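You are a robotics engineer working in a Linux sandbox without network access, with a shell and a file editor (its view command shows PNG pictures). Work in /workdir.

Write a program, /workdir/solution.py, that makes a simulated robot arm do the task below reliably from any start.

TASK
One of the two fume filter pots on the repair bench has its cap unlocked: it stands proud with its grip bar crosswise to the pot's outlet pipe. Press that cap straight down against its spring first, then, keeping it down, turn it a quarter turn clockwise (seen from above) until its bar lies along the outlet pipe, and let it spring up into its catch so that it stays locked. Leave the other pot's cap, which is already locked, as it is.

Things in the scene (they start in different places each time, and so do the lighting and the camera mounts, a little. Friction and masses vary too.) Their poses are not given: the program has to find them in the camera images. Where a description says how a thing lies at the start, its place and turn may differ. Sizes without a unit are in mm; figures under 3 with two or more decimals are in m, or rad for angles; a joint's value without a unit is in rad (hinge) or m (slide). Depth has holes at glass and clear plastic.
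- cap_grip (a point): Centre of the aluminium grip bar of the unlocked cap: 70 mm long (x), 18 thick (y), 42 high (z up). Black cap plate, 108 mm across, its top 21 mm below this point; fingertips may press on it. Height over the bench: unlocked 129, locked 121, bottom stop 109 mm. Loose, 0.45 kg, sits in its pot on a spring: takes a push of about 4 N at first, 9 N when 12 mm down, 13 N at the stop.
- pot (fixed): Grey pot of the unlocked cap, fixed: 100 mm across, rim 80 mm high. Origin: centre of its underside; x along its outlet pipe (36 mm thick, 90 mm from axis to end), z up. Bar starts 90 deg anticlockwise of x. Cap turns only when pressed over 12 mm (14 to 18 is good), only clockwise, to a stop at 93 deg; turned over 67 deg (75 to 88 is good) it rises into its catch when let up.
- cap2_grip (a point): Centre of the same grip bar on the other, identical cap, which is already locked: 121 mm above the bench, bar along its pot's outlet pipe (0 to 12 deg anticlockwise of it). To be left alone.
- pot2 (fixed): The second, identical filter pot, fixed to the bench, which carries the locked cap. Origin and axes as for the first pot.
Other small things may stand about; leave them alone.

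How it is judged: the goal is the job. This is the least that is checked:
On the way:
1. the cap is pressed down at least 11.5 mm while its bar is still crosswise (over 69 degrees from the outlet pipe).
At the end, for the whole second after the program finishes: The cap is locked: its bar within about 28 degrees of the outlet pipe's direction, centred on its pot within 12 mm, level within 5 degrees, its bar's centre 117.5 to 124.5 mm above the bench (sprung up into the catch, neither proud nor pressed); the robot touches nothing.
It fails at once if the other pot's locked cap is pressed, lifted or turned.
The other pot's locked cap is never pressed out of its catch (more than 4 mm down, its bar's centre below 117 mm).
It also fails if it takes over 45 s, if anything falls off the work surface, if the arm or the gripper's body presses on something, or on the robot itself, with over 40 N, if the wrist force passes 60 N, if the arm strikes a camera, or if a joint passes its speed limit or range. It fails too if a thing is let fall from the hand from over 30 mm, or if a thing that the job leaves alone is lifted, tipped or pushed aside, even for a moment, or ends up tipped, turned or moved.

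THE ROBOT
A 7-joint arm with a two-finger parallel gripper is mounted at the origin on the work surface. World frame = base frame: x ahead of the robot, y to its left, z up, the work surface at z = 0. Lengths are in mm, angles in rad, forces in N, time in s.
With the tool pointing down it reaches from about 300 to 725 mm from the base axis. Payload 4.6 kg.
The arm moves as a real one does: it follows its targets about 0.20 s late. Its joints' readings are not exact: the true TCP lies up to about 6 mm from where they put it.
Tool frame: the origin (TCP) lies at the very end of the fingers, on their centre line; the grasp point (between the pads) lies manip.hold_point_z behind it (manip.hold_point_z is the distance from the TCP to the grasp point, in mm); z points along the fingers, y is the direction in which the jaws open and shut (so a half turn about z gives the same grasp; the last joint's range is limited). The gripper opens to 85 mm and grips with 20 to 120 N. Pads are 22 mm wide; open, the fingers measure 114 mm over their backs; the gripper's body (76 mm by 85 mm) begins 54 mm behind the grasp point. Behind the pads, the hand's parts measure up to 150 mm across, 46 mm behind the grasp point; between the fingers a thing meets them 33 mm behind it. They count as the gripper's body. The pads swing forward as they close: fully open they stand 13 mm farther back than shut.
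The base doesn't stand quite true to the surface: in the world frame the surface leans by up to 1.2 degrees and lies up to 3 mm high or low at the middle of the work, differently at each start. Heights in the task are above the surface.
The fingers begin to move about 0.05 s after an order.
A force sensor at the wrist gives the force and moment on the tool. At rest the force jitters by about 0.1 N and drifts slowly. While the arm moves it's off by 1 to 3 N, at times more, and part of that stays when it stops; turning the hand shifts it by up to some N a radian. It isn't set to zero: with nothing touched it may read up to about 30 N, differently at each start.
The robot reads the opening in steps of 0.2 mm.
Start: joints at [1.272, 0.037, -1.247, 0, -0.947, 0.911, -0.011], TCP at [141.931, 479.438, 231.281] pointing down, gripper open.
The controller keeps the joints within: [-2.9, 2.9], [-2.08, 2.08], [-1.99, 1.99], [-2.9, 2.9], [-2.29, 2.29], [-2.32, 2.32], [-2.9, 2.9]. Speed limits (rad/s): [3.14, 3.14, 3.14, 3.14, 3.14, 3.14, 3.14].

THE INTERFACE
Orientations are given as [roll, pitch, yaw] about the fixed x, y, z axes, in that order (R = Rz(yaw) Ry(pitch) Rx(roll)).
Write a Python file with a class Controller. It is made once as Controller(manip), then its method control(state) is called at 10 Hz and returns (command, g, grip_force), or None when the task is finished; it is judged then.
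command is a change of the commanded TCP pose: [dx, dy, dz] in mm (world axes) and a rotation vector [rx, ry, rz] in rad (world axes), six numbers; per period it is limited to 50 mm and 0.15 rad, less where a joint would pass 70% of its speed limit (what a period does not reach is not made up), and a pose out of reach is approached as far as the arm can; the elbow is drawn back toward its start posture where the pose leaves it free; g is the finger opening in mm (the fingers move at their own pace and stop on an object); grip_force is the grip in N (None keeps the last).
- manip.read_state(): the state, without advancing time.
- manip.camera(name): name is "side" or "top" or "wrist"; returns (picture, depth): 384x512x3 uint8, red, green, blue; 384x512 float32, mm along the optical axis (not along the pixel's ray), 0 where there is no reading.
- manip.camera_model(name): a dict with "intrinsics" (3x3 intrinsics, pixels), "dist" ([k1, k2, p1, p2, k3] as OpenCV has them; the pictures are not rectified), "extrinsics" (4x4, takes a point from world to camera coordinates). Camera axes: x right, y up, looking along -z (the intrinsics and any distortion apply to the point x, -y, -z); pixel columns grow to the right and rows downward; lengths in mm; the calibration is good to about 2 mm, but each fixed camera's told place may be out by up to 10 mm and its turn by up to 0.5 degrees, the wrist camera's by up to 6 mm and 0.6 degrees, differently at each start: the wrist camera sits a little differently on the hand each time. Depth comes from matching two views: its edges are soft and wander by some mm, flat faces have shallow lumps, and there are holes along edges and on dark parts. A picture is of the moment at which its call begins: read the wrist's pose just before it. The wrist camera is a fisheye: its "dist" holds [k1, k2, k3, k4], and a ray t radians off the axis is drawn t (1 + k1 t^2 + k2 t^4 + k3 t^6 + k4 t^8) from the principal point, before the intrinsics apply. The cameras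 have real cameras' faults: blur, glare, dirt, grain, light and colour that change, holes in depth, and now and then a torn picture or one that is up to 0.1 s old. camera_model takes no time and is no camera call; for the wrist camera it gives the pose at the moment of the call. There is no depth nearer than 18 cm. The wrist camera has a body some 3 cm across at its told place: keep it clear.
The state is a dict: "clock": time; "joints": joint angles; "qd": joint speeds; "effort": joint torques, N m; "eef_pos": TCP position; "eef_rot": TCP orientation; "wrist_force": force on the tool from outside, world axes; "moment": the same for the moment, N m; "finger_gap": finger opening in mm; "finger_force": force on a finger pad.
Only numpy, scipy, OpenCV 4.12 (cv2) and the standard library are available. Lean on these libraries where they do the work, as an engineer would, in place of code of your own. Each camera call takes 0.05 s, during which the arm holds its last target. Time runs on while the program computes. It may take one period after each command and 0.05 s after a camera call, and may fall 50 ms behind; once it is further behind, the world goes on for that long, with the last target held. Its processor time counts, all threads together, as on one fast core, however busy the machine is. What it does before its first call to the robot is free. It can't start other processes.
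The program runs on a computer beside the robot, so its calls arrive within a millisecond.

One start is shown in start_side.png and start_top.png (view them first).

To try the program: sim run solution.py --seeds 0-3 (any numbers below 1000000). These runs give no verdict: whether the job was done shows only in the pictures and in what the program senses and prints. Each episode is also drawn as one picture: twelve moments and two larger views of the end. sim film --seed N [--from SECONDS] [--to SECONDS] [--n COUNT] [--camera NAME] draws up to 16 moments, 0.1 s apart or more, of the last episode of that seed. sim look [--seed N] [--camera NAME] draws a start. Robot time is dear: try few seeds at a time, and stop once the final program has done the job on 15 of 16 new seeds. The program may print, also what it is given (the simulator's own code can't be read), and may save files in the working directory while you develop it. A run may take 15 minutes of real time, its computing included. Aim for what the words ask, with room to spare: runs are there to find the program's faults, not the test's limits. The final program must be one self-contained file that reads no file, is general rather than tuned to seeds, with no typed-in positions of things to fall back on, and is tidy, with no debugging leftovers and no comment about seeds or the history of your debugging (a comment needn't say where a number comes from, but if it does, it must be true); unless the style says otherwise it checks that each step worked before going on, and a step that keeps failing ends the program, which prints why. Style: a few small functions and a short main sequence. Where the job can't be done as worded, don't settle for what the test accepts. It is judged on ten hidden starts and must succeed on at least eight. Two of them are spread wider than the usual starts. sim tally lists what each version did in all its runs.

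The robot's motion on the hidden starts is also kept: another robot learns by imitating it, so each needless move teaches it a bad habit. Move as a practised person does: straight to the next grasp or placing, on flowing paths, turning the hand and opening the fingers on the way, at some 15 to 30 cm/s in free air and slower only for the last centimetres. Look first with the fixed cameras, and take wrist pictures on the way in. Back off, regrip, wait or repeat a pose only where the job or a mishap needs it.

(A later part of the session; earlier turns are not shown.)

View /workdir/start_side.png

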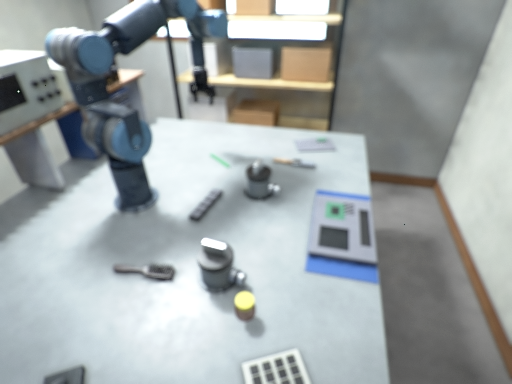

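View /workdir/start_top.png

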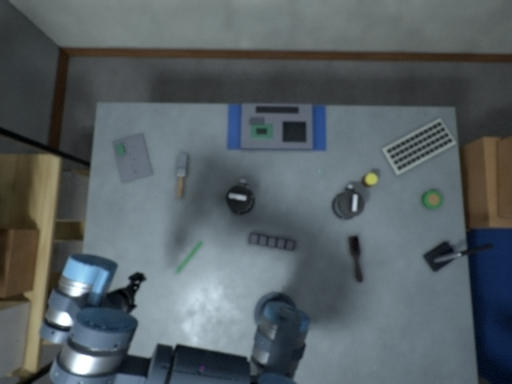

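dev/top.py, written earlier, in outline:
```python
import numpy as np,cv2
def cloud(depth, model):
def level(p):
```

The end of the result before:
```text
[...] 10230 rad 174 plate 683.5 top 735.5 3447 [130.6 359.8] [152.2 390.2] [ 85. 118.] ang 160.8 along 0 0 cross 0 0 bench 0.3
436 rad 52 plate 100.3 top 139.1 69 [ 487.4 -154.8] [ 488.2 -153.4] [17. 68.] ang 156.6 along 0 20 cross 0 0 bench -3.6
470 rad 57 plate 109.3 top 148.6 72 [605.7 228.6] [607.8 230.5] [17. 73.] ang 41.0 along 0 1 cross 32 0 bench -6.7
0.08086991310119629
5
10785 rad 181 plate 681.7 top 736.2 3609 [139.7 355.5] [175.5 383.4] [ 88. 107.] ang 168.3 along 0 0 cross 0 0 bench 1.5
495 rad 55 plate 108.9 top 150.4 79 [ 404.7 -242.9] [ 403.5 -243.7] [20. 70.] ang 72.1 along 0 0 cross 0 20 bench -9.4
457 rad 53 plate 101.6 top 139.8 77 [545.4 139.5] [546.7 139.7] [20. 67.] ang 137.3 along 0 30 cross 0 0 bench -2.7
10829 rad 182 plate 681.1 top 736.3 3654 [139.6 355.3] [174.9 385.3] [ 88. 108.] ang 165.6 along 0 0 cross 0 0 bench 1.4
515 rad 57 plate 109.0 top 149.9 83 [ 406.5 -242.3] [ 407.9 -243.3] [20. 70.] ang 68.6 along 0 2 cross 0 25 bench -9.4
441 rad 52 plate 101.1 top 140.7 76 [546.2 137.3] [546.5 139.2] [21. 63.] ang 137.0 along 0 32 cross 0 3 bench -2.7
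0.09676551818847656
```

```bash
cd /workdir; (sed '/^if __name__/,$d' dev/top.py | sed 's/^        print(len(q).*$//; s/; continue$/; continue/' ; cat <<'E'
import pickle,os
from scipy.spatial.transform import Rotation as R
class Controller:
    def __init__(s,m): s.m=m; s.g=s.main()
    def control(s,st): s.st=st; return next(s.g,None)
    def main(s):
        m=s.m
        c=max(caps(m.camera('top')[1],m.camera_model('top')),key=lambda c:c[2]); print(c)
        p=s.st['eef_pos'].copy(); yaw=s.st['eef_rot'][2]; log=[]
        goal=np.r_[c[0],280]; dy=c[1]-yaw
        n=25
        for i in range(n):
            f=lambda t:3*t*t-2*t**3
            k=f((i+1)/n)-f(i/n)
            yield np.r_[(goal-p)*k,0,0,dy*k],85,40
            st=m.read_state()
            if i>17: mod=m.camera_model('wrist'); log.append((st,mod,m.camera('wrist')))
        for i in range(14):
            yield np.r_[0,0,-10*(2<i<13),0,0,0],85 if i<9 else 50,40
            st=m.read_state();mod=m.camera_model('wrist'); log.append((st,mod,m.camera('wrist')))
        for st,_,_ in log: print(round(st['clock'],2),st['eef_pos'].round(1),st['wrist_force'].round(1),st['finger_gap'])
        i=0
        while os.path.exists(f'/workdir/dev/w{i}.pkl'): i+=1
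        pickle.dump((c,log),open(f'/workdir/dev/w{i}.pkl','wb'))
E
) > dev/probe.py; sim run dev/probe.py --seeds 0-2
cat > dev/v2.py <<'E'
import pickle,numpy as np,cv2
rows=[]
for i in range(3):
    c,log=pickle.load(open(f'dev/w{i}.pkl','rb'))
    r=[];r2=[]
    for k in (4,9,15,20):
        im,dep=log[k][2]
        r.append(im[...,::-1]); h=cv2.applyColorMap(np.clip(dep-170,0,255).astype('u1'),cv2.COLORMAP_TURBO);h[dep==0]=0;r2.append(h)
    rows+=[np.hstack(r),np.hstack(r2)]
cv2.imwrite('dev/a.png',cv2.resize(np.vstack(rows),None,fx=.8,fy=.8,interpolation=cv2.INTER_AREA))
E
python3 dev/v2.py
```

View /workdir/dev/a.png

```text
seed 0: ran (6.37 s, 0.07 s of it while the program computed)
  peaks (forces smoothed over 0.04 s; joint_speed as a share of its limit): {'wrist_N': 0.89, 'joint_speed': 0.23}
  printed:
    (array([578.56281456, 104.8996406 ]), np.float64(0.6582061331654687), 23)
    2.02 [474.9 195.  268.6] [  8.8  14.8 -25.6] 84.923
    2.17 [503.5 169.8 271.6] [  8.2  15.  -26.4] 84.923
    2.32 [524.3 151.5 274. ] [  8.4  16.1 -24.8] 84.923
    2.47 [541.1 136.8 275.9] [  8.7  15.4 -25.8] 84.923
    2.62 [555.3 125.  277.6] [  8.8  14.9 -26.1] 84.923
    2.77 [566.1 115.9 278.7] [  9.5  15.9 -26.6] 84.923
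    2.92 [573.4 109.6 279.5] [  9.5  15.  -26.1] 84.923
    3.07 [577.  106.4 280. ] [  8.9  15.1 -25.9] 84.923
    3.22 [578.2 105.4 280.2] [  8.9  14.8 -25.8] 84.923
    3.37 [578.5 105.2 280.2] [  8.7  14.7 -25.8] 84.923
    3.52 [578.5 105.1 280. ] [  8.7  15.1 -25.5] 84.923
    3.67 [579.2 105.2 273.5] [  8.7  14.9 -25.8] 84.923
    3.82 [578.8 105.1 264.1] [  9.4  15.  -25.7] 84.923
    3.97 [578.7 105.  254.3] [  8.6  14.9 -26. ] 84.923
    4.12 [578.7 105.  244.3] [  9.1  14.3 -25.6] 84.923
    4.27 [578.6 105.  234.3] [  9.   14.5 -25.5] 84.923
    4.42 [578.6 105.  224.4] [  8.3  15.3 -25.6] 79.381
    4.57 [578.6 105.  214.3] [  9.2  15.1 -26. ] 58.517
    4.72 [578.4 105.  204.3] [  8.7  14.7 -25.6] 50.041000000000004
    4.87 [578.2 105.  194.2] [  8.9  14.6 -25.5] 50.041000000000004
    5.02 [578.4 105.  184.8] [  9.   14.6 -26.2] 50.041000000000004
seed 1: ran (6.3 s)
  peaks (forces smoothed over 0.04 s; joint_speed as a share of its limit): {'wrist_N': 1.18, 'joint_speed': 0.56}
  printed:
    (array([ 580.32349403, -156.2320061 ]), np.float64(2.3469355409478174), 31)
    1.95 [477.3  -2.4 269.2] [  4.5 -12.7  -7.4] 84.923
    2.1 [505.7 -45.1 272.1] [  3.  -13.3  -6.7] 84.923
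    2.25 [526.1 -76.3 274.3] [  4.1 -13.   -7.3] 84.923
    2.4 [ 543.  -101.3  276.1] [  3.1 -14.   -5.6] 84.923
    2.55 [ 556.7 -121.7  277.6] [  2.8 -13.   -7.2] 84.923
    2.7 [ 567.4 -137.5  278.7] [  3.  -13.9  -6.1] 84.923
    2.85 [ 575.  -148.3  279.6] [  3.4 -13.5  -6.5] 84.923
    3.0 [ 578.7 -153.8  280. ] [  2.4 -13.5  -6.6] 84.923
    3.15 [ 579.9 -155.4  280.2] [  3.  -13.1  -6.5] 84.923
    3.3 [ 580.2 -155.9  280.2] [  2.6 -13.4  -6.6] 84.923
    3.45 [ 580.3 -156.   280.1] [  2.6 -12.8  -5.8] 84.923
    3.6 [ 581.  -156.2  273.5] [  3.  -13.3  -7.1] 84.923
    3.75 [ 580.6 -156.1  264.1] [  3.7 -13.1  -6.5] 84.923
    3.9 [ 580.5 -156.1  254.3] [  2.3 -13.1  -6.6] 84.923
    4.05 [ 580.5 -156.1  244.4] [  2.8 -12.7  -6.4] 84.923
    4.2 [ 580.4 -156.1  234.4] [  2.7 -13.6  -6.4] 84.923
    4.35 [ 580.4 -156.1  224.4] [  3.  -13.3  -6. ] 79.381
    4.5 [ 580.4 -156.1  214.4] [  3.  -12.8  -5.9] 58.517
    4.65 [ 580.3 -156.1  204.3] [  3.4 -13.8  -6.2] 50.041000000000004
    4.8 [ 580.1 -156.   194.3] [  3.  -13.1  -6.1] 50.041000000000004
    4.95 [ 580.  -156.   184.7] [  2.6 -13.7  -7. ] 50.041000000000004
seed 2: ran (6.35 s, 0.05 s of it while the program computed)
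  peaks (forces smoothed over 0.04 s; joint_speed as a share of its limit): {'wrist_N': 0.84, 'joint_speed': 0.2}
  printed:
    (array([601.36877435, 193.06143828]), np.float64(0.7124345855585759), 24)
    2.0 [492.1 261.9 268.6] [ -2.   -4.9 -22.6] 84.923
    2.15 [522.4 242.6 271.6] [ -0.8  -6.3 -22.6] 84.923
    2.3 [544.3 228.6 273.9] [  0.1  -5.8 -22.2] 84.923
    2.45 [562.1 217.3 275.8] [ -1.1  -5.9 -22.3] 84.923
    2.6 [576.6 208.2 277.4] [ -0.6  -6.  -21.9] 84.923
    2.75 [588.2 201.4 278.7] [ -0.6  -5.4 -22.8] 84.923
    2.9 [595.9 196.7 279.6] [ -1.1  -5.6 -22.4] 84.923
    3.05 [599.8 194.3 280. ] [ -0.7  -6.4 -21.9] 84.923
    3.2 [601.  193.6 280.2] [ -0.8  -6.  -21.9] 84.923
    3.35 [601.3 193.4 280.3] [ -0.6  -6.1 -21.8] 84.923
    3.5 [601.4 193.3 280.2] [ -0.8  -6.  -21.3] 84.923
    3.65 [602.  193.5 273.5] [ -0.7  -6.4 -21.9] 84.923
    3.8 [601.6 193.3 264.1] [ -0.6  -5.6 -21.2] 84.923
    3.95 [601.5 193.3 254.4] [ -0.4  -5.7 -21.6] 84.923
    4.1 [601.5 193.3 244.4] [ -0.7  -6.3 -22. ] 84.923
    4.25 [601.5 193.3 234.4] [ -0.6  -5.8 -21.9] 84.923
    4.4 [601.5 193.3 224.4] [ -1.2  -5.9 -22.2] 79.381
    4.55 [601.5 193.3 214.4] [ -0.8  -5.8 -22.1] 58.517
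    4.7 [601.5 193.2 204.4] [ -0.9  -6.3 -21.3] 50.041000000000004
    4.85 [601.5 193.2 194.4] [ -0.6  -5.6 -22.3] 50.041000000000004
    5.0 [601.4 193.2 184.8] [ -1.1  -6.  -23.4] 50.041000000000004
seed 0 drawn, picture: /workdir/pics/film_9_0.png
seed 1 drawn, picture: /workdir/pics/film_9_1.png
seed 2 drawn, picture: /workdir/pics/film_9_2.png
3 run
```

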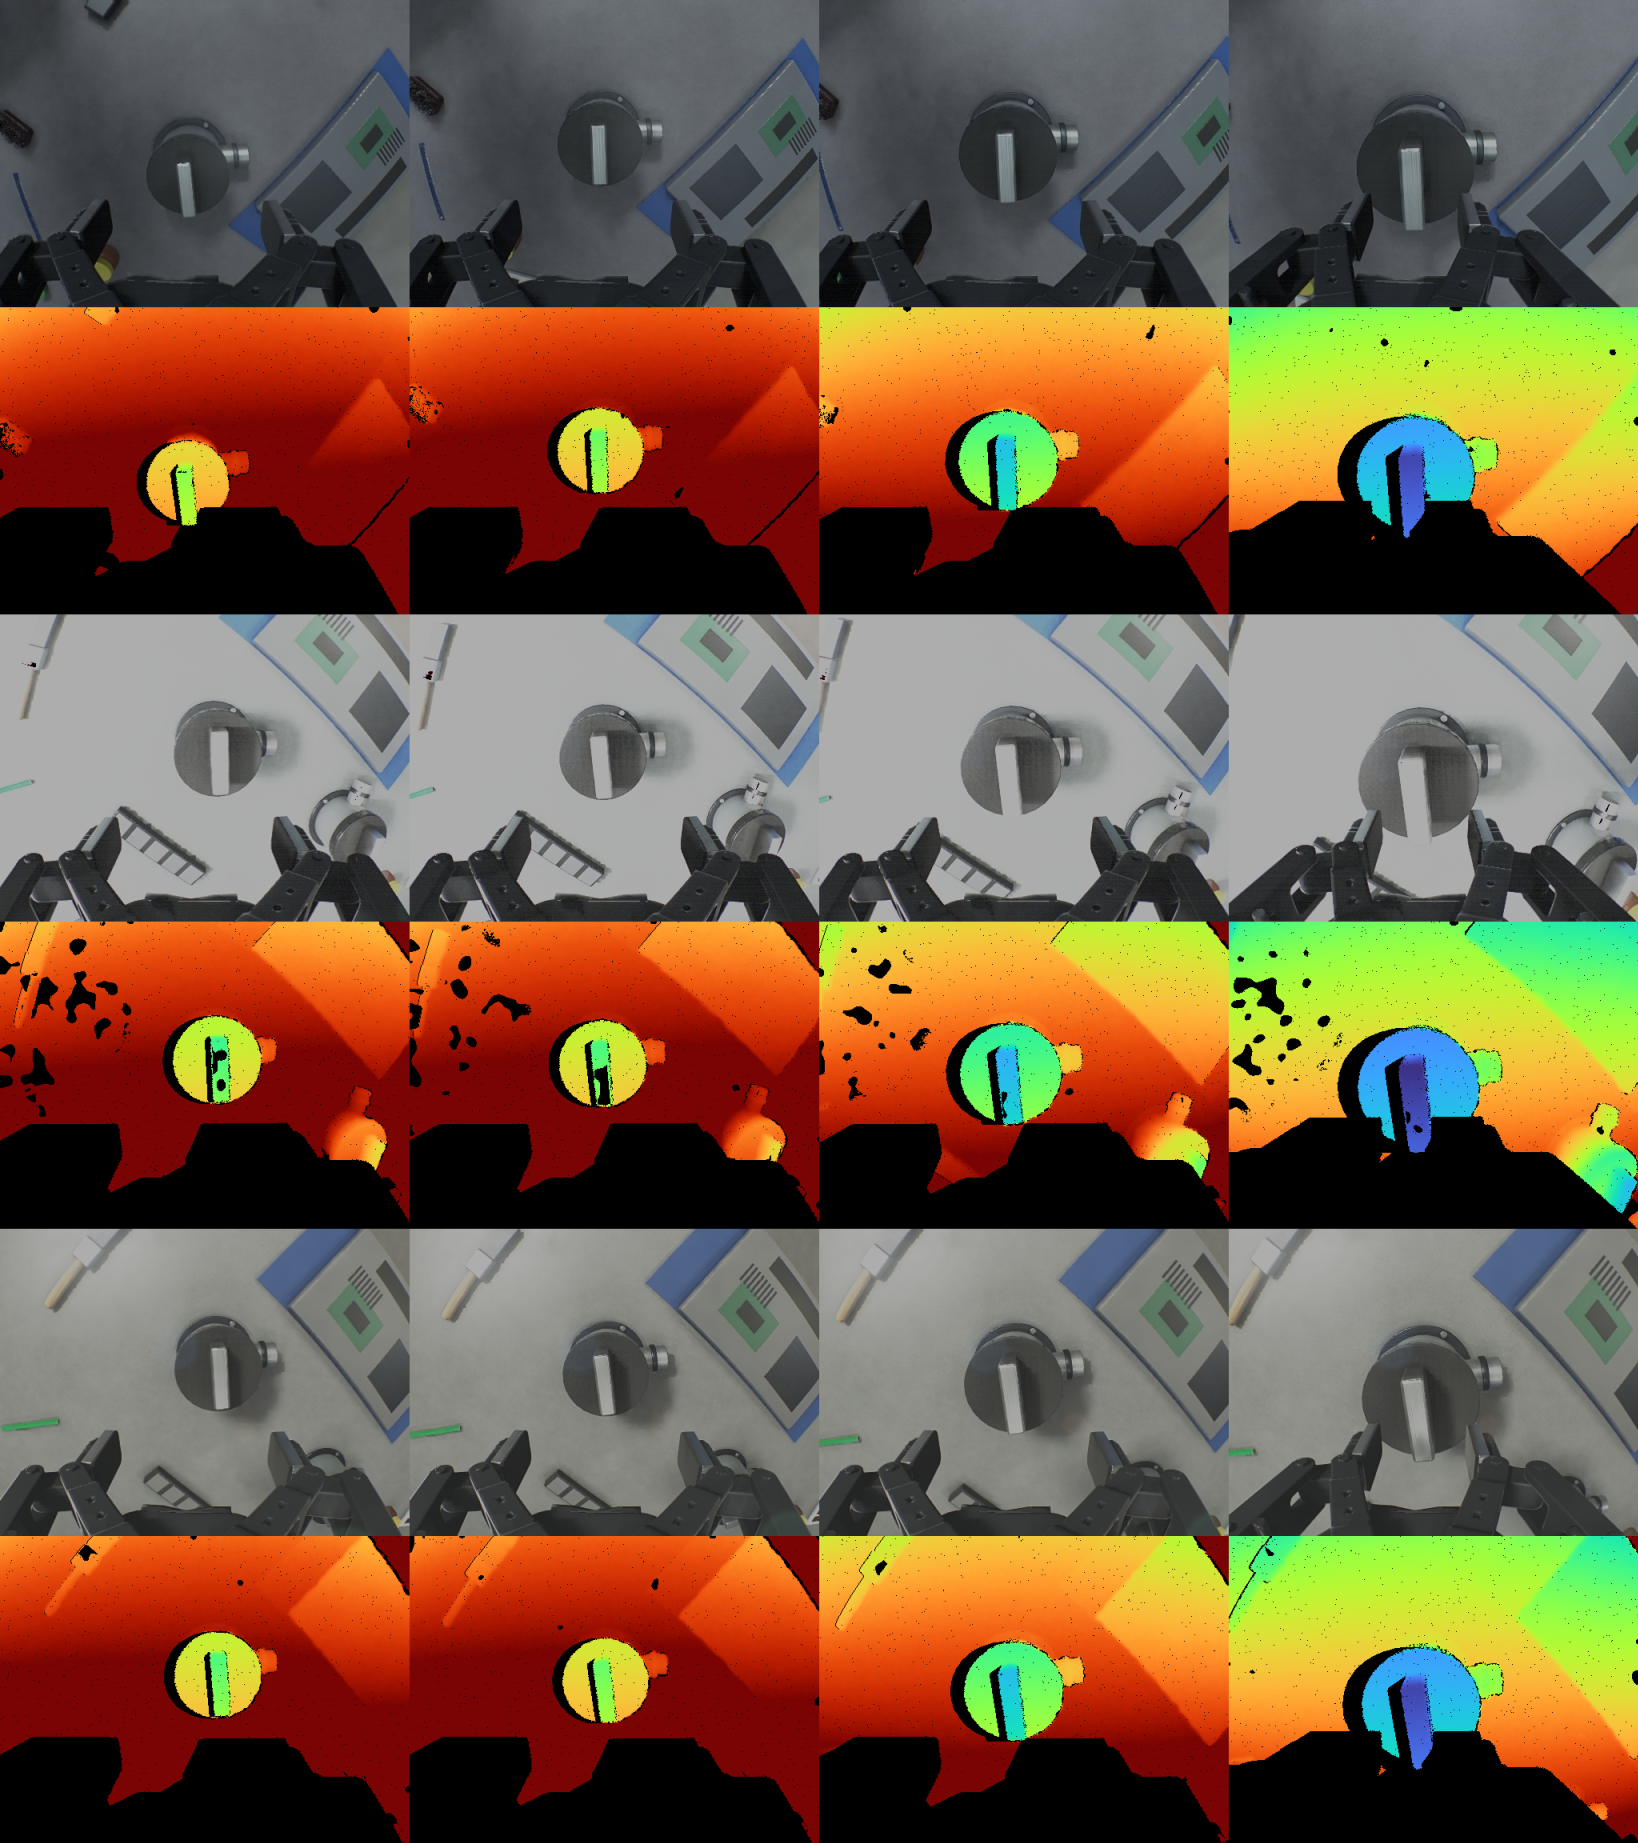

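```bash
cd /workdir; cat > dev/w.py <<'E'
import pickle,numpy as np,cv2,time,sys
sys.path.insert(0,'dev')
from top import cloud
from scipy.optimize import least_squares
for i in range(3):
    c,log=pickle.load(open(f'dev/w{i}.pkl','rb')); print(c[0].round(1),np.degrees(c[1]))
    for st,mod,(im,dep) in log:
        t=time.time()
        p=cloud(dep,mod); p=p[(np.hypot(*(p[:,:2]-c[0]).T)<85)&(p[:,2]>80)]
        if len(p)<500: continue
        pz=np.median(p[:,2]); pl=p[abs(p[:,2]-pz)<5]; bar=p[p[:,2]>pz+34]
        if len(bar)<50: continue
        cc,r=cv2.minEnclosingCircle(pl[:,:2].astype('f4'))
        hull=cv2.convexHull(pl[:,:2].astype('f4')); M=cv2.moments(hull)
        (bc,(a,b),ang)=cv2.minAreaRect(bar[:,:2].astype('f4'))
        if a<b: a,b,ang=b,a,ang+90
        w,v=np.linalg.eigh(np.cov(bar[:,:2].T))
        co=np.linalg.lstsq(np.c_[pl[:,:2]-cc,np.ones(len(pl))],pl[:,2],rcond=None)[0]
        print(st['eef_pos'].round(),'plate %.1f top %.1f'%(pz,np.median(bar[:,2])),'circ',np.round(cc,1),'%.1f'%r,'hull %.1f %.1f r %.1f'%(M['m10']/M['m00'],M['m01']/M['m00'],(M['m00']/np.pi)**.5),'rect',np.round(bc,1),'%.0f %.0f %.1f pca %.1f'%(a,b,ang%180,np.degrees(np.arctan2(v[1,1],v[0,1]))%180),np.degrees(co[:2]).round(1),'%.3f'%(time.time()-t))
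E
python3 dev/w.py
```

```text
[ 580.3 -156.2] 134.46950128556273
[506. -45. 272.] plate 104.8 top 144.7 circ [ 553.3 -169.6] 45.1 hull 546.5 -170.6 r 25.9 rect [ 556.9 -151.8] 10 5 65.5 pca 58.9 [ 0.9 -1.1] 0.027
[526. -76. 274.] plate 104.5 top 145.9 circ [ 581.1 -171.3] 54.0 hull 567.1 -169.9 r 44.2 rect [ 574.1 -163. ] 44 18 135.9 pca 128.7 [-1.1 -0.6] 0.030
[ 543. -101.  276.] plate 104.3 top 145.5 circ [ 580.7 -171.7] 53.7 hull 575.8 -170.0 r 49.6 rect [ 583.2 -171.8] 69 18 136.1 pca 133.3 [-1.  -0.5] 0.036
[ 557. -122.  278.] plate 104.1 top 145.4 circ [ 581.5 -172.1] 53.9 hull 579.5 -170.9 r 51.8 rect [ 582.9 -171.6] 70 18 136.0 pca 135.7 [-1.1 -0.4] 0.034
[ 567. -137.  279.] plate 104.1 top 145.3 circ [ 582.3 -171.7] 54.3 hull 581.6 -171.8 r 53.1 rect [ 583.5 -172.5] 71 17 135.2 pca 135.5 [-1.3 -0.4] 0.033
[ 575. -148.  280.] plate 104.1 top 145.3 circ [ 582.2 -171.5] 54.2 hull 581.5 -171.8 r 53.0 rect [ 583.  -171.7] 69 18 135.8 pca 135.8 [-1.2 -0.4] 0.034
[ 579. -154.  280.] plate 104.0 top 145.2 circ [ 582.2 -171.8] 54.2 hull 581.5 -171.9 r 53.0 rect [ 583.2 -171.9] 71 17 135.5 pca 135.3 [-1.2 -0.4] 0.035
[ 580. -155.  280.] plate 104.1 top 145.3 circ [ 582.  -172.3] 54.3 hull 581.8 -172.3 r 53.2 rect [ 583.4 -171.9] 71 18 135.8 pca 135.7 [-1.3 -0.4] 0.032
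[ 580. -156.  280.] plate 104.0 top 145.2 circ [ 582.2 -172.1] 54.1 hull 581.8 -172.0 r 53.0 rect [ 583.5 -172.4] 71 17 135.2 pca 135.6 [-1.3 -0.4] 0.041
[ 580. -156.  280.] plate 104.1 top 145.2 circ [ 581.5 -172.2] 53.8 hull 581.5 -172.0 r 52.9 rect [ 583.6 -172.2] 71 18 135.4 pca 135.2 [-1.4 -0.4] 0.024
[ 581. -156.  274.] plate 104.1 top 145.3 circ [ 582.  -172.1] 54.1 hull 581.4 -171.9 r 52.9 rect [ 583.4 -172. ] 71 18 135.6 pca 135.2 [-1.2 -0.3] 0.032
[ 581. -156.  264.] plate 99.9 top 141.1 circ [ 581.2 -172.6] 54.6 hull 581.3 -171.9 r 53.1 rect [ 583.  -171.7] 71 18 135.1 pca 135.2 [-1.3 -0.3] 0.035
[ 580. -156.  254.] plate 104.1 top 145.3 circ [ 581.2 -172.1] 53.9 hull 581.5 -171.9 r 53.0 rect [ 583.6 -172.1] 69 18 135.3 pca 135.5 [-1.3 -0.4] 0.039
[ 580. -156.  244.] plate 104.1 top 145.4 circ [ 582.3 -171.4] 54.2 hull 582.0 -171.7 r 53.4 rect [ 583.8 -172.2] 71 18 135.7 pca 135.2 [-1.3 -0.4] 0.036
[ 580. -156.  234.] plate 104.1 top 145.4 circ [ 582.3 -173.3] 55.8 hull 582.0 -172.1 r 53.5 rect [ 583.5 -171.8] 71 18 135.6 pca 135.9 [-1.3 -0.3] 0.039
[ 580. -156.  224.] plate 104.1 top 145.4 circ [ 582.4 -171.1] 54.3 hull 581.6 -171.4 r 53.0 rect [ 583.1 -171.7] 71 17 135.4 pca 135.8 [-1.3 -0.3] 0.038
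[ 580. -156.  214.] plate 104.2 top 145.5 circ [ 581.  -171.7] 54.1 hull 579.8 -170.4 r 51.9 rect [ 582.7 -171. ] 69 18 135.2 pca 134.9 [-1.2 -0.4] 0.045
[ 580. -156.  204.] plate 104.2 top 145.6 circ [ 581.4 -171.6] 54.0 hull 578.8 -170.0 r 51.3 rect [ 582.4 -170.9] 68 18 135.0 pca 133.0 [-1.2 -0.4] 0.047
[ 580. -156.  194.] plate 104.3 top 145.6 circ [ 582.2 -171.9] 54.1 hull 578.4 -169.7 r 50.9 rect [ 582.2 -170.1] 68 18 135.4 pca 132.9 [-1.2 -0.4] 0.048
[ 580. -156.  185.] plate 104.3 top 145.6 circ [ 582.1 -171.6] 54.2 hull 577.5 -169.2 r 50.5 rect [ 583.  -170.9] 69 18 135.5 pca 132.4 [-1.2 -0.3] 0.043
[578.6 104.9] 37.7124334800072
[475. 195. 269.] plate 111.7 top 152.4 circ [574.6  97.2] 54.3 hull 573.5 97.5 r 52.7 rect [574.9  96.4] 69 21 41.1 pca 41.3 [-0.6  0.2] 0.038
[504. 170. 272.] plate 112.1 top 153.1 circ [577.   92.5] 55.2 hull 576.7 93.9 r 53.0 rect [577.4  93. ] 70 20 40.9 pca 41.1 [-0.8  0.4] 0.031
[524. 151. 274.] plate 111.0 top 152.0 circ [566.7 105. ] 54.1 hull 566.8 105.2 r 52.9 rect [567.9 104.2] 69 19 42.9 pca 40.0 [-0.7  0.5] 0.039
[541. 137. 276.] plate 111.1 top 152.3 circ [566.3 105.3] 54.0 hull 566.8 105.1 r 53.0 rect [567.8 104.1] 70 20 42.1 pca 43.9 [-0.8  0.5] 0.033
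[555. 125. 278.] plate 111.1 top 152.4 circ [567.6 104.9] 53.7 hull 566.6 105.3 r 52.6 rect [567.4 103.6] 72 19 42.4 pca 42.4 [-0.9  0.5] 0.033
[566. 116. 279.] plate 111.2 top 152.6 circ [566.1 105.3] 54.4 hull 566.9 105.2 r 53.0 rect [567.  103.5] 71 18 42.4 pca 42.7 [-0.9  0.7] 0.031
[573. 110. 280.] plate 111.3 top 152.8 circ [566.5 104.8] 54.0 hull 567.0 105.1 r 52.9 rect [567.5 104.1] 71 18 42.1 pca 42.3 [-0.9  0.8] 0.034
[577. 106. 280.] plate 111.3 top 152.9 circ [567.3 104.6] 53.9 hull 567.0 105.3 r 52.8 rect [567.8 104.1] 70 18 42.4 pca 41.8 [-0.9  0.7] 0.034
[578. 105. 280.] plate 111.4 top 152.8 circ [566.7 104.9] 54.0 hull 566.9 105.2 r 52.8 rect [567.7 103.7] 70 19 42.1 pca 41.3 [-0.9  0.8] 0.033
[578. 105. 280.] plate 111.3 top 152.7 circ [567.1 105.1] 53.6 hull 567.3 105.4 r 52.7 rect [567.3 103.8] 72 18 42.1 pca 40.5 [-1.   0.7] 0.034
[579. 105. 280.] plate 111.4 top 152.9 circ [566.8 105.9] 53.7 hull 566.9 105.4 r 52.8 rect [567.6 103.5] 72 19 42.5 pca 43.5 [-1.   0.7] 0.037
[579. 105. 274.] plate 111.4 top 152.9 circ [566.6 105.3] 53.8 hull 566.8 105.1 r 52.8 rect [567.4 103.5] 71 18 42.4 pca 41.6 [-0.9  0.8] 0.030
[579. 105. 264.] plate 111.3 top 152.8 circ [566.9 104.1] 54.4 hull 566.9 105.0 r 52.9 rect [567.8 103.8] 70 18 42.6 pca 40.6 [-0.9  0.7] 0.034
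[579. 105. 254.] plate 111.3 top 152.7 circ [566.7 104.5] 54.4 hull 567.1 104.9 r 53.0 rect [567.3 103.5] 71 18 42.2 pca 42.8 [-0.9  0.7] 0.034
[579. 105. 244.] plate 111.3 top 152.7 circ [566.7 104.8] 54.1 hull 567.5 105.0 r 52.9 rect [567.7 103.6] 71 18 42.6 pca 42.3 [-0.9  0.8] 0.037
[579. 105. 234.] plate 111.3 top 152.7 circ [566.7 104.2] 54.5 hull 567.2 104.8 r 53.0 rect [568.  104.1] 71 18 42.2 pca 43.4 [-0.9  0.7] 0.042
[579. 105. 224.] plate 111.2 top 152.7 circ [567.7 104.9] 53.6 hull 567.8 105.2 r 52.7 rect [567.7 103.9] 72 18 41.9 pca 40.3 [-0.9  0.7] 0.038
[579. 105. 214.] plate 111.2 top 152.7 circ [567.8 104.8] 53.6 hull 568.8 106.2 r 52.0 rect [568.8 104.5] 70 18 42.8 pca 42.6 [-0.9  0.7] 0.044
[578. 105. 204.] plate 111.2 top 152.6 circ [568.  104.6] 53.7 hull 569.6 107.1 r 51.5 rect [568.7 104.3] 70 18 42.5 pca 41.6 [-0.9  0.7] 0.041
[578. 105. 194.] plate 111.2 top 152.6 circ [567.6 104.8] 53.7 hull 569.5 107.5 r 51.3 rect [568.8 104.6] 70 18 42.8 pca 40.7 [-0.9  0.6] 0.047
[578. 105. 185.] plate 111.1 top 152.6 circ [567.9 105.1] 53.4 hull 570.3 108.5 r 50.5 rect [568.8 104.3] 69 18 42.4 pca 41.8 [-1.   0.6] 0.043
[601.4 193.1] 40.81949493165835
[492. 262. 269.] plate 106.3 top 147.4 circ [588.8 185.2] 54.5 hull 588.5 185.5 r 53.4 rect [589.5 184.1] 70 22 47.5 pca 46.8 [0.1 0. ] 0.031
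[522. 243. 272.] plate 107.2 top 148.4 circ [599.6 177.2] 54.6 hull 599.2 177.1 r 53.4 rect [599.3 176.4] 70 20 46.9 pca 47.2 [ 0.1 -0. ] 0.031
[544. 229. 274.] plate 106.2 top 147.5 circ [593.4 182.9] 54.6 hull 592.7 183.3 r 53.3 rect [592.5 182.3] 69 18 47.5 pca 47.0 [0.1 0.1] 0.023
[562. 217. 276.] plate 105.5 top 147.0 circ [588.5 186.4] 54.2 hull 588.3 186.4 r 53.3 rect [588.6 185.1] 71 20 47.2 pca 46.7 [0.  0.2] 0.028
[577. 208. 277.] plate 105.4 top 146.9 circ [588.3 186.4] 54.3 hull 588.2 186.7 r 53.1 rect [588.5 186. ] 70 18 47.4 pca 47.6 [-0.   0.3] 0.033
[588. 201. 279.] plate 105.3 top 146.8 circ [588.5 186.6] 53.8 hull 588.3 186.8 r 53.2 rect [587.6 185.7] 72 17 47.6 pca 47.6 [-0.   0.3] 0.028
[596. 197. 280.] plate 105.3 top 146.8 circ [588.6 186.3] 54.1 hull 588.5 186.6 r 53.2 rect [587.6 185.4] 71 18 47.0 pca 47.5 [-0.1  0.3] 0.031
[600. 194. 280.] plate 105.3 top 146.7 circ [589.1 185.8] 54.8 hull 588.2 186.7 r 53.3 rect [587.8 185.6] 71 18 47.3 pca 47.4 [-0.1  0.2] 0.031
[601. 194. 280.] plate 105.3 top 146.7 circ [588.5 186.7] 54.0 hull 588.5 187.1 r 53.1 rect [587.9 185.8] 71 18 46.4 pca 47.0 [-0.1  0.2] 0.030
[601. 193. 280.] plate 105.2 top 146.7 circ [587.9 186.6] 54.2 hull 588.1 186.9 r 53.2 rect [588.1 185.8] 71 18 47.1 pca 47.3 [-0.1  0.3] 0.029
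[601. 193. 280.] plate 105.0 top 146.5 circ [588.  186.6] 54.2 hull 588.3 186.9 r 53.2 rect [587.9 185.7] 71 18 47.5 pca 47.1 [-0.1  0.2] 0.030
[602. 193. 274.] plate 105.3 top 146.7 circ [587.9 186.6] 54.1 hull 588.3 186.9 r 53.2 rect [587.9 185.9] 71 18 46.8 pca 46.8 [-0.   0.2] 0.031
[602. 193. 264.] plate 105.3 top 146.7 circ [588.2 186.7] 54.2 hull 588.1 186.8 r 53.2 rect [588.2 186.4] 70 17 47.0 pca 47.3 [-0.1  0.2] 0.031
[602. 193. 254.] plate 105.3 top 146.8 circ [587.5 187. ] 54.5 hull 588.2 186.9 r 53.3 rect [588.1 186.4] 70 17 47.5 pca 47.2 [-0.1  0.3] 0.031
[601. 193. 244.] plate 105.3 top 146.8 circ [587.  186.3] 55.1 hull 587.9 186.9 r 53.3 rect [587.5 186.1] 73 18 46.4 pca 46.7 [-0.1  0.2] 0.029
[601. 193. 234.] plate 105.3 top 146.8 circ [588.3 186.9] 53.9 hull 588.3 187.2 r 53.1 rect [587.9 186.2] 72 18 47.2 pca 47.4 [-0.2  0.2] 0.033
[601. 193. 224.] plate 101.1 top 142.5 circ [588.3 186.6] 54.2 hull 587.9 186.9 r 53.3 rect [588.  186.2] 71 18 47.1 pca 47.5 [-0.1  0.2] 0.024
[601. 193. 214.] plate 105.4 top 146.8 circ [588.2 186.9] 53.9 hull 589.3 188.8 r 52.2 rect [588.4 186.9] 69 18 47.9 pca 47.0 [-0.1  0.2] 0.036
[601. 193. 204.] plate 105.5 top 146.9 circ [588.5 187.1] 54.1 hull 589.8 189.7 r 51.7 rect [588.4 186.9] 69 18 47.5 pca 45.2 [-0.2  0.2] 0.036
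[601. 193. 194.] plate 105.5 top 147.0 circ [588.2 187.1] 54.0 hull 590.0 190.5 r 51.4 rect [588.7 187.3] 69 18 47.4 pca 45.4 [-0.2  0.2] 0.033
[601. 193. 185.] plate 105.5 top 147.0 circ [588.4 186.8] 54.3 hull 590.3 191.2 r 50.9 rect [588.7 187.1] 70 18 47.4 pca 45.2 [-0.1  0.2] 0.039
```

```bash
cd /workdir; cat > dev/f.py <<'E'
import pickle,numpy as np,cv2
from scipy.spatial.transform import Rotation as R
rows=[]
for i in range(6):
    d=pickle.load(open(f'dev/g{i}.pkl','rb'));st=d['st'];mod=d['wrist_m']
    T=np.eye(4);T[:3,:3]=R.from_euler('xyz',st['eef_rot']).as_matrix();T[:3,3]=st['eef_pos']
    im,dep=d['wrist'][0]
    E=mod['extrinsics']@T
    pts=np.array([[11,s*42.5,-13] for s in (-1,1)]+[[-11,s*42.5,-13] for s in (-1,1)])@E[:3,:3].T+E[:3,3]
    px=cv2.fisheye.projectPoints((pts*[1,-1,-1])[:,None],np.zeros(3),np.zeros(3),mod['intrinsics'],mod['dist'])[0][:,0]
    c=cv2.resize(im[200:320,80:420,::-1],None,fx=2.5,fy=2.5,interpolation=cv2.INTER_CUBIC)
    c=np.clip(c*(140/np.median(c[:40])),0,255).astype('u1')
    for p in px: cv2.circle(c,tuple(((p-[80,200]+.5)*2.5).astype(int).tolist()),3,(0,0,255),-1)
    rows.append(c); print(np.median(im[150:220]),np.percentile(im[245:270,125:145],[10,50,90]))
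cv2.imwrite('dev/a.png',np.hstack([np.vstack(rows[:3]),np.vstack(rows[3:])]))
E
python3 dev/f.py
```

View /workdir/dev/a.png

```text
168.0 [ 27. 122. 168.]
120.0 [ 54.  81. 113.]
82.0 [ 6. 82. 90.]
100.0 [33.  36.  82.4]
129.0 [ 7. 12. 66.]
81.0 [ 0.  0. 29.]
```

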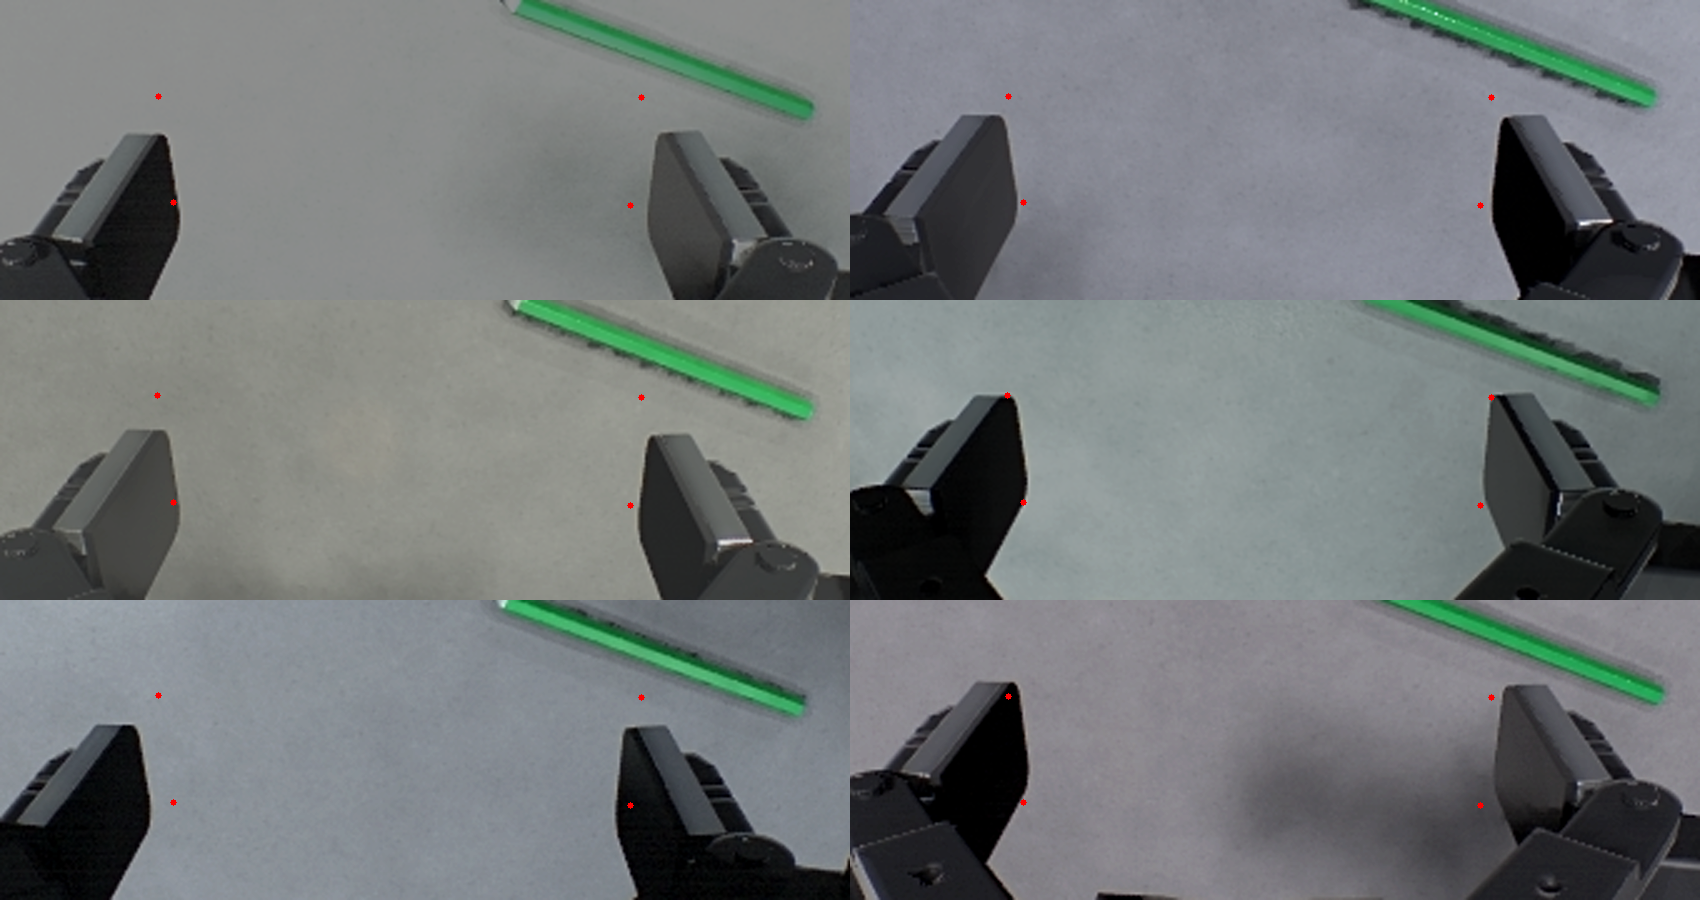

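```bash
cd /workdir; cat > solution.py <<'E'
"""Lock the unlocked filter cap: grip its bar, press, turn clockwise, let it up.

Poses are [x, y, z, yaw] in the bench frame (z = 0 on the bench), in mm and rad.
A cap's pose is the centre of its plate's top and the direction of its bar.
"""
import cv2
import numpy as np
from scipy import ndimage
from scipy.spatial.transform import Rotation

PLATE_RADIUS, PLATE_UNLOCKED, LOCK_DROP = 54.0, 108.0, 8.0
BAR_LENGTH, BAR_WIDTH, BAR_HEIGHT = 70.0, 18.0, 42.0
PRESS_DEPTH, TURN = 16.5, np.radians(86)
LOOK_HEIGHT = 145.0     # fingertips over the plate, for a wrist view of the whole cap
WAIT_HEIGHT = 70.0      # the hand goes no lower until the wrist camera has found the cap
GRIP_HEIGHT = 7.0
OPENING, GRIP_FORCE = 50.0, 40.0
MIN_REACH, MAX_WRIST_TURN = 315.0, np.radians(150)
MAX_FORCE, MAX_TORQUE = 35.0, 1.5
ATTEMPTS = 3


class StepFailed(Exception):
    pass


def wrap(angle, period=2 * np.pi):
    return (angle + period / 2) % period - period / 2


# ---------------------------------------------------------------- seeing

def point_cloud(depth, model):
    """World points of the pixels that have a depth."""
    v, u = np.nonzero(depth > 0)
    lens = cv2.fisheye if len(model["dist"]) == 4 else cv2
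    pixels = np.stack([u, v], -1).astype(np.float32)[:, None]
    x, y = lens.undistortPoints(pixels, model["intrinsics"], np.asarray(model["dist"]))[:, 0].T
    to_world = np.linalg.inv(model["extrinsics"])
    rays = np.stack([x, -y, -np.ones_like(x)], -1)
    return rays * depth[v, u, None] @ to_world[:3, :3].T + to_world[:3, 3]


def fit_bench(points):
    """The bench frame's rotation and origin in the world."""
    reach = np.hypot(points[:, 0], points[:, 1])
    points = points[(reach > 250) & (reach < 800) & (points[:, 0] > 0)][::4]
    rows, plane = np.c_[points[:, :2], np.ones(len(points))], np.zeros(3)
    for tolerance in (35, 12, 6, 4):
        near = abs(points[:, 2] - rows @ plane) < tolerance
        plane = np.linalg.lstsq(rows[near], points[near, 2], rcond=None)[0]
    return Rotation.from_rotvec([plane[1], -plane[0], 0]), np.array([0, 0, plane[2]])


def find_caps(points):
    """(pose, crosswise) of each cap in an overhead cloud; crosswise > 0 if the pipe is across the bar."""
    high = points[(points[:, 2] > 85) & (points[:, 2] < 170) & (abs(points[:, :2]).max(1) < 900)]
    cells = tuple(((high[:, :2] + 900) // 8).astype(int).T)
    grid = np.zeros((226, 226), bool)
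    grid[cells] = True
    labels = ndimage.label(grid, np.ones((3, 3)))[0][cells]
    pipes = points[(points[:, 2] > 35) & (points[:, 2] < 70), :2]
    caps = []
    for label in np.flatnonzero(np.bincount(labels) > 120):
        blob = high[labels == label]
        plate = np.median(blob[:, 2])
        bar = blob[blob[:, 2] > plate + 24, :2]
        radius = cv2.minEnclosingCircle(blob[:, :2].astype(np.float32))[1]
        if len(bar) < 15 or abs(radius - PLATE_RADIUS) > 14 or not 92 < plate < 118:
            continue
        axes = np.linalg.eigh(np.cov(bar.T))[1]
        across, along = abs((pipes - bar.mean(0)) @ axes).T
        crosswise = (np.sum((abs(across - 78) < 14) & (along < 18))
                     - np.sum((abs(along - 78) < 14) & (across < 18)))
        caps.append((np.r_[bar.mean(0), plate, np.arctan2(axes[1, 1], axes[0, 1])], crosswise))
    return caps


def measure_cap(points, guess):
    """Pose of the cap near `guess` in a wrist cloud, or None if it is not seen whole."""
    near = points[(np.hypot(*(points[:, :2] - guess[:2]).T) < 90) & (points[:, 2] > 82)]
    if len(near) < 300:
        return None
    height = np.median(near[:, 2])
    plate = near[abs(near[:, 2] - height) < 5, :2].astype(np.float32)
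    bar = near[near[:, 2] > height + BAR_HEIGHT - 8, :2].astype(np.float32)
    if min(len(plate), len(bar)) < 40:
        return None
    centre, radius = cv2.minEnclosingCircle(plate)
    bar_centre, sides, degrees = cv2.minAreaRect(bar)
    if abs(radius - PLATE_RADIUS) > 4 or abs(max(sides) - BAR_LENGTH) > 10 or abs(min(sides) - BAR_WIDTH) > 6:
        return None
    yaw = np.radians(degrees + 90 * (sides[0] < sides[1]))
    return np.r_[np.mean([centre, bar_centre], 0), height, guess[3] + wrap(yaw - guess[3], np.pi)]


def wrist_camera_error(picture, model, state):
    """How far (tool frame) the wrist camera misplaces things: the shift that best
    lays the outline of the fully open finger pads on the dark pads in the picture."""
    tool = np.eye(4)
    tool[:3, :3], tool[:3, 3] = Rotation.from_euler("xyz", state["eef_rot"]).as_matrix(), state["eef_pos"]
    to_camera = (model["extrinsics"] @ tool)[:3] * [[1], [-1], [-1]]
    corners = np.array([[11, 49, -13], [11, 42.5, -13], [-11, 42.5, -13], [-11, 42.5, -30]])
    outline = np.linspace(corners[:-1], corners[1:], 8)[1:-1].reshape(-1, 3)
    outward = np.tile([[1, 0, 0], [0, -1, 0], [-1, 0, 0]], (6, 1))
    both_pads = lambda p: np.vstack([p, p * [1, -1, 1]])
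    sides = np.stack([both_pads(outline + step * outward) for step in (0.7, -0.7)])
    grey = np.log(cv2.GaussianBlur(picture.mean(2), (0, 0), 1.0) + 10)
    best = np.zeros(3)
    for spacing, count in ((1.5, 6), (0.5, 3)):
        shifts = best + spacing * (np.indices([2 * count + 1] * 3).reshape(3, -1).T - count)
        seen = (sides + shifts[:, None, None]).reshape(-1, 1, 3) @ to_camera[:, :3].T + to_camera[:, 3]
        pixels = cv2.fisheye.distortPoints(seen[..., :2] / seen[..., 2:], model["intrinsics"], np.asarray(model["dist"]))
        values = ndimage.map_coordinates(grey, pixels[:, 0, ::-1].T, order=1).reshape(len(shifts), 2, -1)
        scores = np.tanh((values[:, 0] - values[:, 1]) / 0.3).mean(1)
        best = shifts[scores.argmax()]
    return best if scores.max() > 0.5 else np.zeros(3)


# ---------------------------------------------------------------- moving

def next_velocity(error, velocity, speed, acceleration, dt):
    """One step of a speed profile that ramps up, cruises and brakes to rest on the goal."""
    distance = max(np.linalg.norm(error), 1e-9)
    braking = np.sqrt(2 * acceleration * distance + (acceleration * dt / 2) ** 2) - acceleration * dt / 2
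    change = error / distance * min(speed, braking, distance / dt) - velocity
    return velocity + change * min(1, 1.3 * acceleration * dt / max(np.linalg.norm(change), 1e-9))


class Arm:
    """Steers the commanded pose toward `goal`; methods that move are generators of commands."""

    def __init__(self, manip, tilt, origin):
        self.manip, self.tilt, self.origin = manip, tilt, origin
        self.opening, self.clock = OPENING, 0.0
        self.restart()
        self.tare()

    def restart(self):
        """Take the measured pose as the commanded one."""
        self.sense()
        self.pose, self.goal, self.velocity = self.actual.copy(), self.actual.copy(), np.zeros(4)
        self.rotation = self.measured_rotation

    def to_bench(self, points):
        return self.tilt.apply(points - self.origin, inverse=True)

    def sense(self):
        self.state = self.manip.read_state()
        self.measured_rotation = Rotation.from_euler("xyz", self.state["eef_rot"])
        yaw = (self.tilt.inv() * self.measured_rotation).as_euler("xyz")[2]
        self.actual = np.r_[self.to_bench(self.state["eef_pos"]), yaw]

    def tare(self):
        self.bias = np.r_[self.state["wrist_force"], self.state["moment"][2]]

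    @property
    def load(self):
        """Force on the tool and torque about the vertical, since the last tare."""
        return np.r_[self.state["wrist_force"], self.state["moment"][2]] - self.bias

    def step(self, speed=270.0, climb=150.0, spin=0.9, comply=False, max_force=MAX_FORCE):
        """One control period. With `comply` the hand gives way to sideways force."""
        self.sense()
        dt, self.clock = np.clip(self.state["clock"] - self.clock, 0.1, 0.15), self.state["clock"]
        if np.linalg.norm(self.load[:3]) > max_force or (comply and abs(self.load[3]) > MAX_TORQUE):
            raise StepFailed(f"the hand is blocked, load {self.load.round(1)}")
        if comply:
            side = np.linalg.norm(self.load[:2]) + 1e-9
            self.goal[:2] += self.load[:2] / side * np.clip(0.03 * (side - 3), 0, 0.6)
        error = self.goal - self.pose
        for axes, limit, acceleration in (([0, 1], speed, 500), ([2], climb, 400), ([3], spin, 2.0)):
            self.velocity[axes] = next_velocity(error[axes], self.velocity[axes], limit, acceleration, dt)
        pose = self.pose + self.velocity * dt
        pose[:2] *= max(1, MIN_REACH / np.hypot(*pose[:2]))
        rotation = self.tilt * Rotation.from_euler("xyz", [np.pi, 0, pose[3]])
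        command = np.r_[self.tilt.apply((pose - self.pose)[:3]), (rotation * self.rotation.inv()).as_rotvec()]
        self.pose, self.rotation = pose, rotation
        yield command, self.opening, GRIP_FORCE
        self.sense()

    def until(self, done, what, timeout=6.0, **motion):
        deadline = self.state["clock"] + timeout
        while not done():
            if self.state["clock"] > deadline:
                raise StepFailed(f"could not {what}")
            yield from self.step(**motion)

    def within(self, height, sideways=np.inf, yaw=np.inf):
        error = self.goal - self.actual
        return abs(error[2]) < height and np.hypot(*error[:2]) < sideways and abs(wrap(error[3])) < yaw


# ---------------------------------------------------------------- the job

class Controller:
    def __init__(self, manip):
        self.manip = manip
        self.commands = self.run()

    def control(self, state):
        return next(self.commands, None)

    def run(self):
        try:
            cap = self.survey()
            yield from self.approach(cap)
            cap = yield from self.look(cap)
            locked = cap - [0, 0, LOCK_DROP, TURN]
            for _ in range(ATTEMPTS):
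                try:
                    yield from self.grip(cap)
                    yield from self.press(locked[2] + LOCK_DROP - PRESS_DEPTH)
                    yield from self.turn(locked[3])
                    yield from self.let_up(locked[2])
                except StepFailed as failure:
                    print("Backing off:", failure)
                    self.arm.restart()
                yield from self.withdraw(cap)
                cap = yield from self.look(np.r_[cap[:3], self.arm.pose[3]])
                if abs(cap[2] - locked[2]) < 3 and abs(cap[3] - locked[3]) < np.radians(12):
                    print("The cap is locked.")
                    return
            raise StepFailed(f"the cap is not locked after {ATTEMPTS} attempts")
        except StepFailed as failure:
            print("Stopped:", failure)

    def survey(self):
        """Find the unlocked cap from above, and calibrate the wrist camera on the open fingers."""
        model = self.manip.camera_model("top")
        for _ in range(8):
            points = point_cloud(self.manip.camera("top")[1], model)
            self.arm = Arm(self.manip, *fit_bench(points))
            caps = sorted(find_caps(self.arm.to_bench(points)), key=lambda cap: cap[0][2])
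            if len(caps) == 2 and caps[1][0][2] - caps[0][0][2] > 3 and caps[1][1] > max(caps[0][1], 0):
                break
        else:
            raise StepFailed("the top camera does not show one locked and one unlocked cap")
        state, model = self.manip.read_state(), self.manip.camera_model("wrist")
        self.camera_error = wrist_camera_error(self.manip.camera("wrist")[0], model, state)
        return self.choose_yaw(caps[1][0])

    def choose_yaw(self, cap):
        """Of the grasps half a turn apart, the nearest that leaves the wrist room for the turn."""
        bearing = np.arctan2(cap[1], cap[0])
        yaws = [yaw for yaw in cap[3] + np.pi * np.arange(-2, 3)
                if TURN - MAX_WRIST_TURN < yaw - bearing < MAX_WRIST_TURN]
        return np.r_[cap[:3], min(yaws, key=lambda yaw: abs(yaw - self.arm.pose[3]))]

    def approach(self, cap):
        """Travel to above the cap, turning on the way, and run on into the descent."""
        arm = self.arm
        arm.goal = cap + [0, 0, LOOK_HEIGHT, 0]
        way = arm.goal - arm.pose
        spin = np.clip(abs(way[3]) / np.hypot(*way[:2]) * 300, 0.1, 0.9)
        yield from arm.until(lambda: arm.within(10, 60, 0.2), "reach the cap", climb=25, spin=spin)
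        arm.goal[2] = cap[2] + WAIT_HEIGHT

    def look(self, guess):
        """Take wrist pictures, still moving, until two agree (some are stale or torn)."""
        arm, seen = self.arm, []
        for _ in range(15):
            yield from arm.step(climb=80)
            model = self.manip.camera_model("wrist")
            depth = self.manip.camera("wrist")[1]
            points = point_cloud(depth, model) - arm.measured_rotation.apply(self.camera_error)
            cap = measure_cap(arm.to_bench(points), guess)
            if cap is None:
                continue
            for other in seen:
                if np.all(abs(cap - other) < [1.5, 1.5, 1.0, np.radians(2)]):
                    return (cap + other) / 2
            seen.append(cap)
        raise StepFailed("the wrist camera does not find the cap")

    def grip(self, cap):
        arm = self.arm
        arm.tare()
        arm.goal = cap + [0, 0, GRIP_HEIGHT, 0]
        yield from arm.until(lambda: arm.within(55), "get down to the bar", max_force=12)
        yield from arm.until(lambda: arm.within(2, 1.5, 0.02), "straddle the bar", climb=90, max_force=12)
        arm.tare()
        arm.opening = 0.0
        yield from arm.until(lambda: arm.state["finger_gap"] < BAR_WIDTH + 2 and np.hypot(*arm.load[:2]) < 8,
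                             "close on the bar", timeout=3, comply=True)
        if arm.state["finger_gap"] < BAR_WIDTH - 4:
            raise StepFailed("the fingers missed the bar")
        self.hold_height = arm.actual[2] - cap[2]

    def press(self, height):
        arm = self.arm
        arm.goal[2] = height + self.hold_height
        yield from arm.until(lambda: arm.within(1.2), "press the cap down", timeout=3, climb=35, comply=True)
        if arm.load[2] < 4:
            raise StepFailed("the spring does not push back")

    def turn(self, yaw):
        arm = self.arm
        arm.goal[3] = yaw
        yield from arm.until(lambda: arm.within(2, yaw=np.radians(1.5)), "turn the cap", comply=True)

    def let_up(self, height):
        arm = self.arm
        arm.goal[2] = height + self.hold_height - 0.5
        yield from arm.until(lambda: arm.within(1), "let the cap up", timeout=2, climb=25, comply=True)

    def withdraw(self, cap):
        arm = self.arm
        arm.opening = OPENING
        yield from arm.until(lambda: arm.state["finger_gap"] > BAR_WIDTH + 10, "let go", timeout=2, max_force=np.inf)
        arm.goal[2] = cap[2] + LOOK_HEIGHT - 25
        yield from arm.until(lambda: arm.within(8), "rise clear of the cap", climb=200, max_force=np.inf)
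E
cat > dev/t.py <<'E'
import sys,pickle,time;sys.path.insert(0,'.')
from solution import *
for i in range(6):
    d=pickle.load(open(f'dev/g{i}.pkl','rb'))
    for k in range(2):
        t=time.time();e=wrist_camera_error(d['wrist'][k][0],d['wrist_m'],d['st']);t1=time.time()
        p=point_cloud(d['top'][k][1],d['top_m']);R,o=fit_bench(p);c=find_caps(R.apply(p-o,inverse=True))
        print(e,'%.3f %.3f'%(t1-t,time.time()-t1),np.degrees(R.as_rotvec()).round(2),[(a.round(1).tolist(),int(b)) for a,b in c])
E
sed 's/    return best if/    print(scores.max().round(2),end=" "); return best if/' solution.py > dev/solution.py; cd dev; sed -i 's#dev/g#g#' t.py; python3 t.py; rm solution.py
```

```text
0.75 [-4.   2.5 -6. ] 0.062 0.061 [0.73 0.1  0.  ] [([578.3, 106.7, 108.4, -2.5], 26), ([613.0, -174.2, 101.3, -2.6], -31)]
0.75 [-4.   2.5 -6. ] 0.041 0.044 [0.75 0.1  0.  ] [([580.1, 108.5, 108.7, -2.5], 33), ([613.5, -175.8, 101.2, -2.6], -32)]
0.74 [-5.5  1.5 -3. ] 0.038 0.037 [ 0.87 -0.38  0.  ] [([572.0, -130.9, 101.1, 2.5], -17), ([602.3, 195.3, 108.6, -2.4], 26)]
0.74 [-5.5  1.5 -3. ] 0.039 0.030 [ 0.89 -0.39  0.  ] [([573.5, -132.2, 100.6, 2.5], -12), ([604.2, 196.2, 108.9, 0.8], 28)]
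0.94 [-3.  -3.5 -6. ] 0.042 0.042 [0.38 1.1  0.  ] [([282.1, -770.3, 115.7, 2.0], -34), ([427.5, 264.8, 100.5, 3.0], -41), ([577.7, -155.3, 107.6, 2.3], 36)]
0.94 [-3.  -3.5 -5.5] 0.039 0.045 [0.38 1.11 0.  ] [([425.8, 265.3, 101.0, 2.9], -37), ([577.9, -152.9, 107.9, 2.3], 31)]
0.85 [ 0.   1.  -7.5] 0.039 0.037 [ 0.01 -1.1   0.  ] [([434.3, 201.5, 101.6, 2.6], -35), ([586.5, -268.6, 108.6, 1.7], 29)]
0.85 [ 0.   1.  -7.5] 0.032 0.041 [ 0.01 -1.06  0.  ] [([434.0, 203.2, 102.1, 2.6], -31), ([586.2, -270.5, 108.5, 1.7], 35)]
0.85 [0.5 0.5 0. ] 0.054 0.050 [-0.19  0.87  0.  ] [([277.0, -781.6, 116.6, 1.9], -25), ([485.2, -154.3, 99.7, 2.8], -19), ([604.4, 228.8, 108.5, -2.4], 32)]
0.85 [0.5 0.5 0. ] 0.039 0.044 [-0.18  0.89  0.  ] [([275.5, -781.6, 115.0, 2.0], -34), ([485.3, -155.2, 100.3, 2.7], -22), ([603.5, 228.1, 109.4, -2.4], 32)]
0.81 [ 3.5  1.5 -2. ] 0.053 0.038 [1.02 0.04 0.  ] [([404.6, -240.3, 108.8, 1.3], 21), ([545.4, 142.0, 101.5, 2.4], -31)]
0.81 [ 3.5  1.5 -2. ] 0.044 0.042 [1.01 0.03 0.  ] [([406.4, -239.8, 108.9, 1.2], 23), ([546.2, 139.7, 101.1, 2.4], -29)]
```

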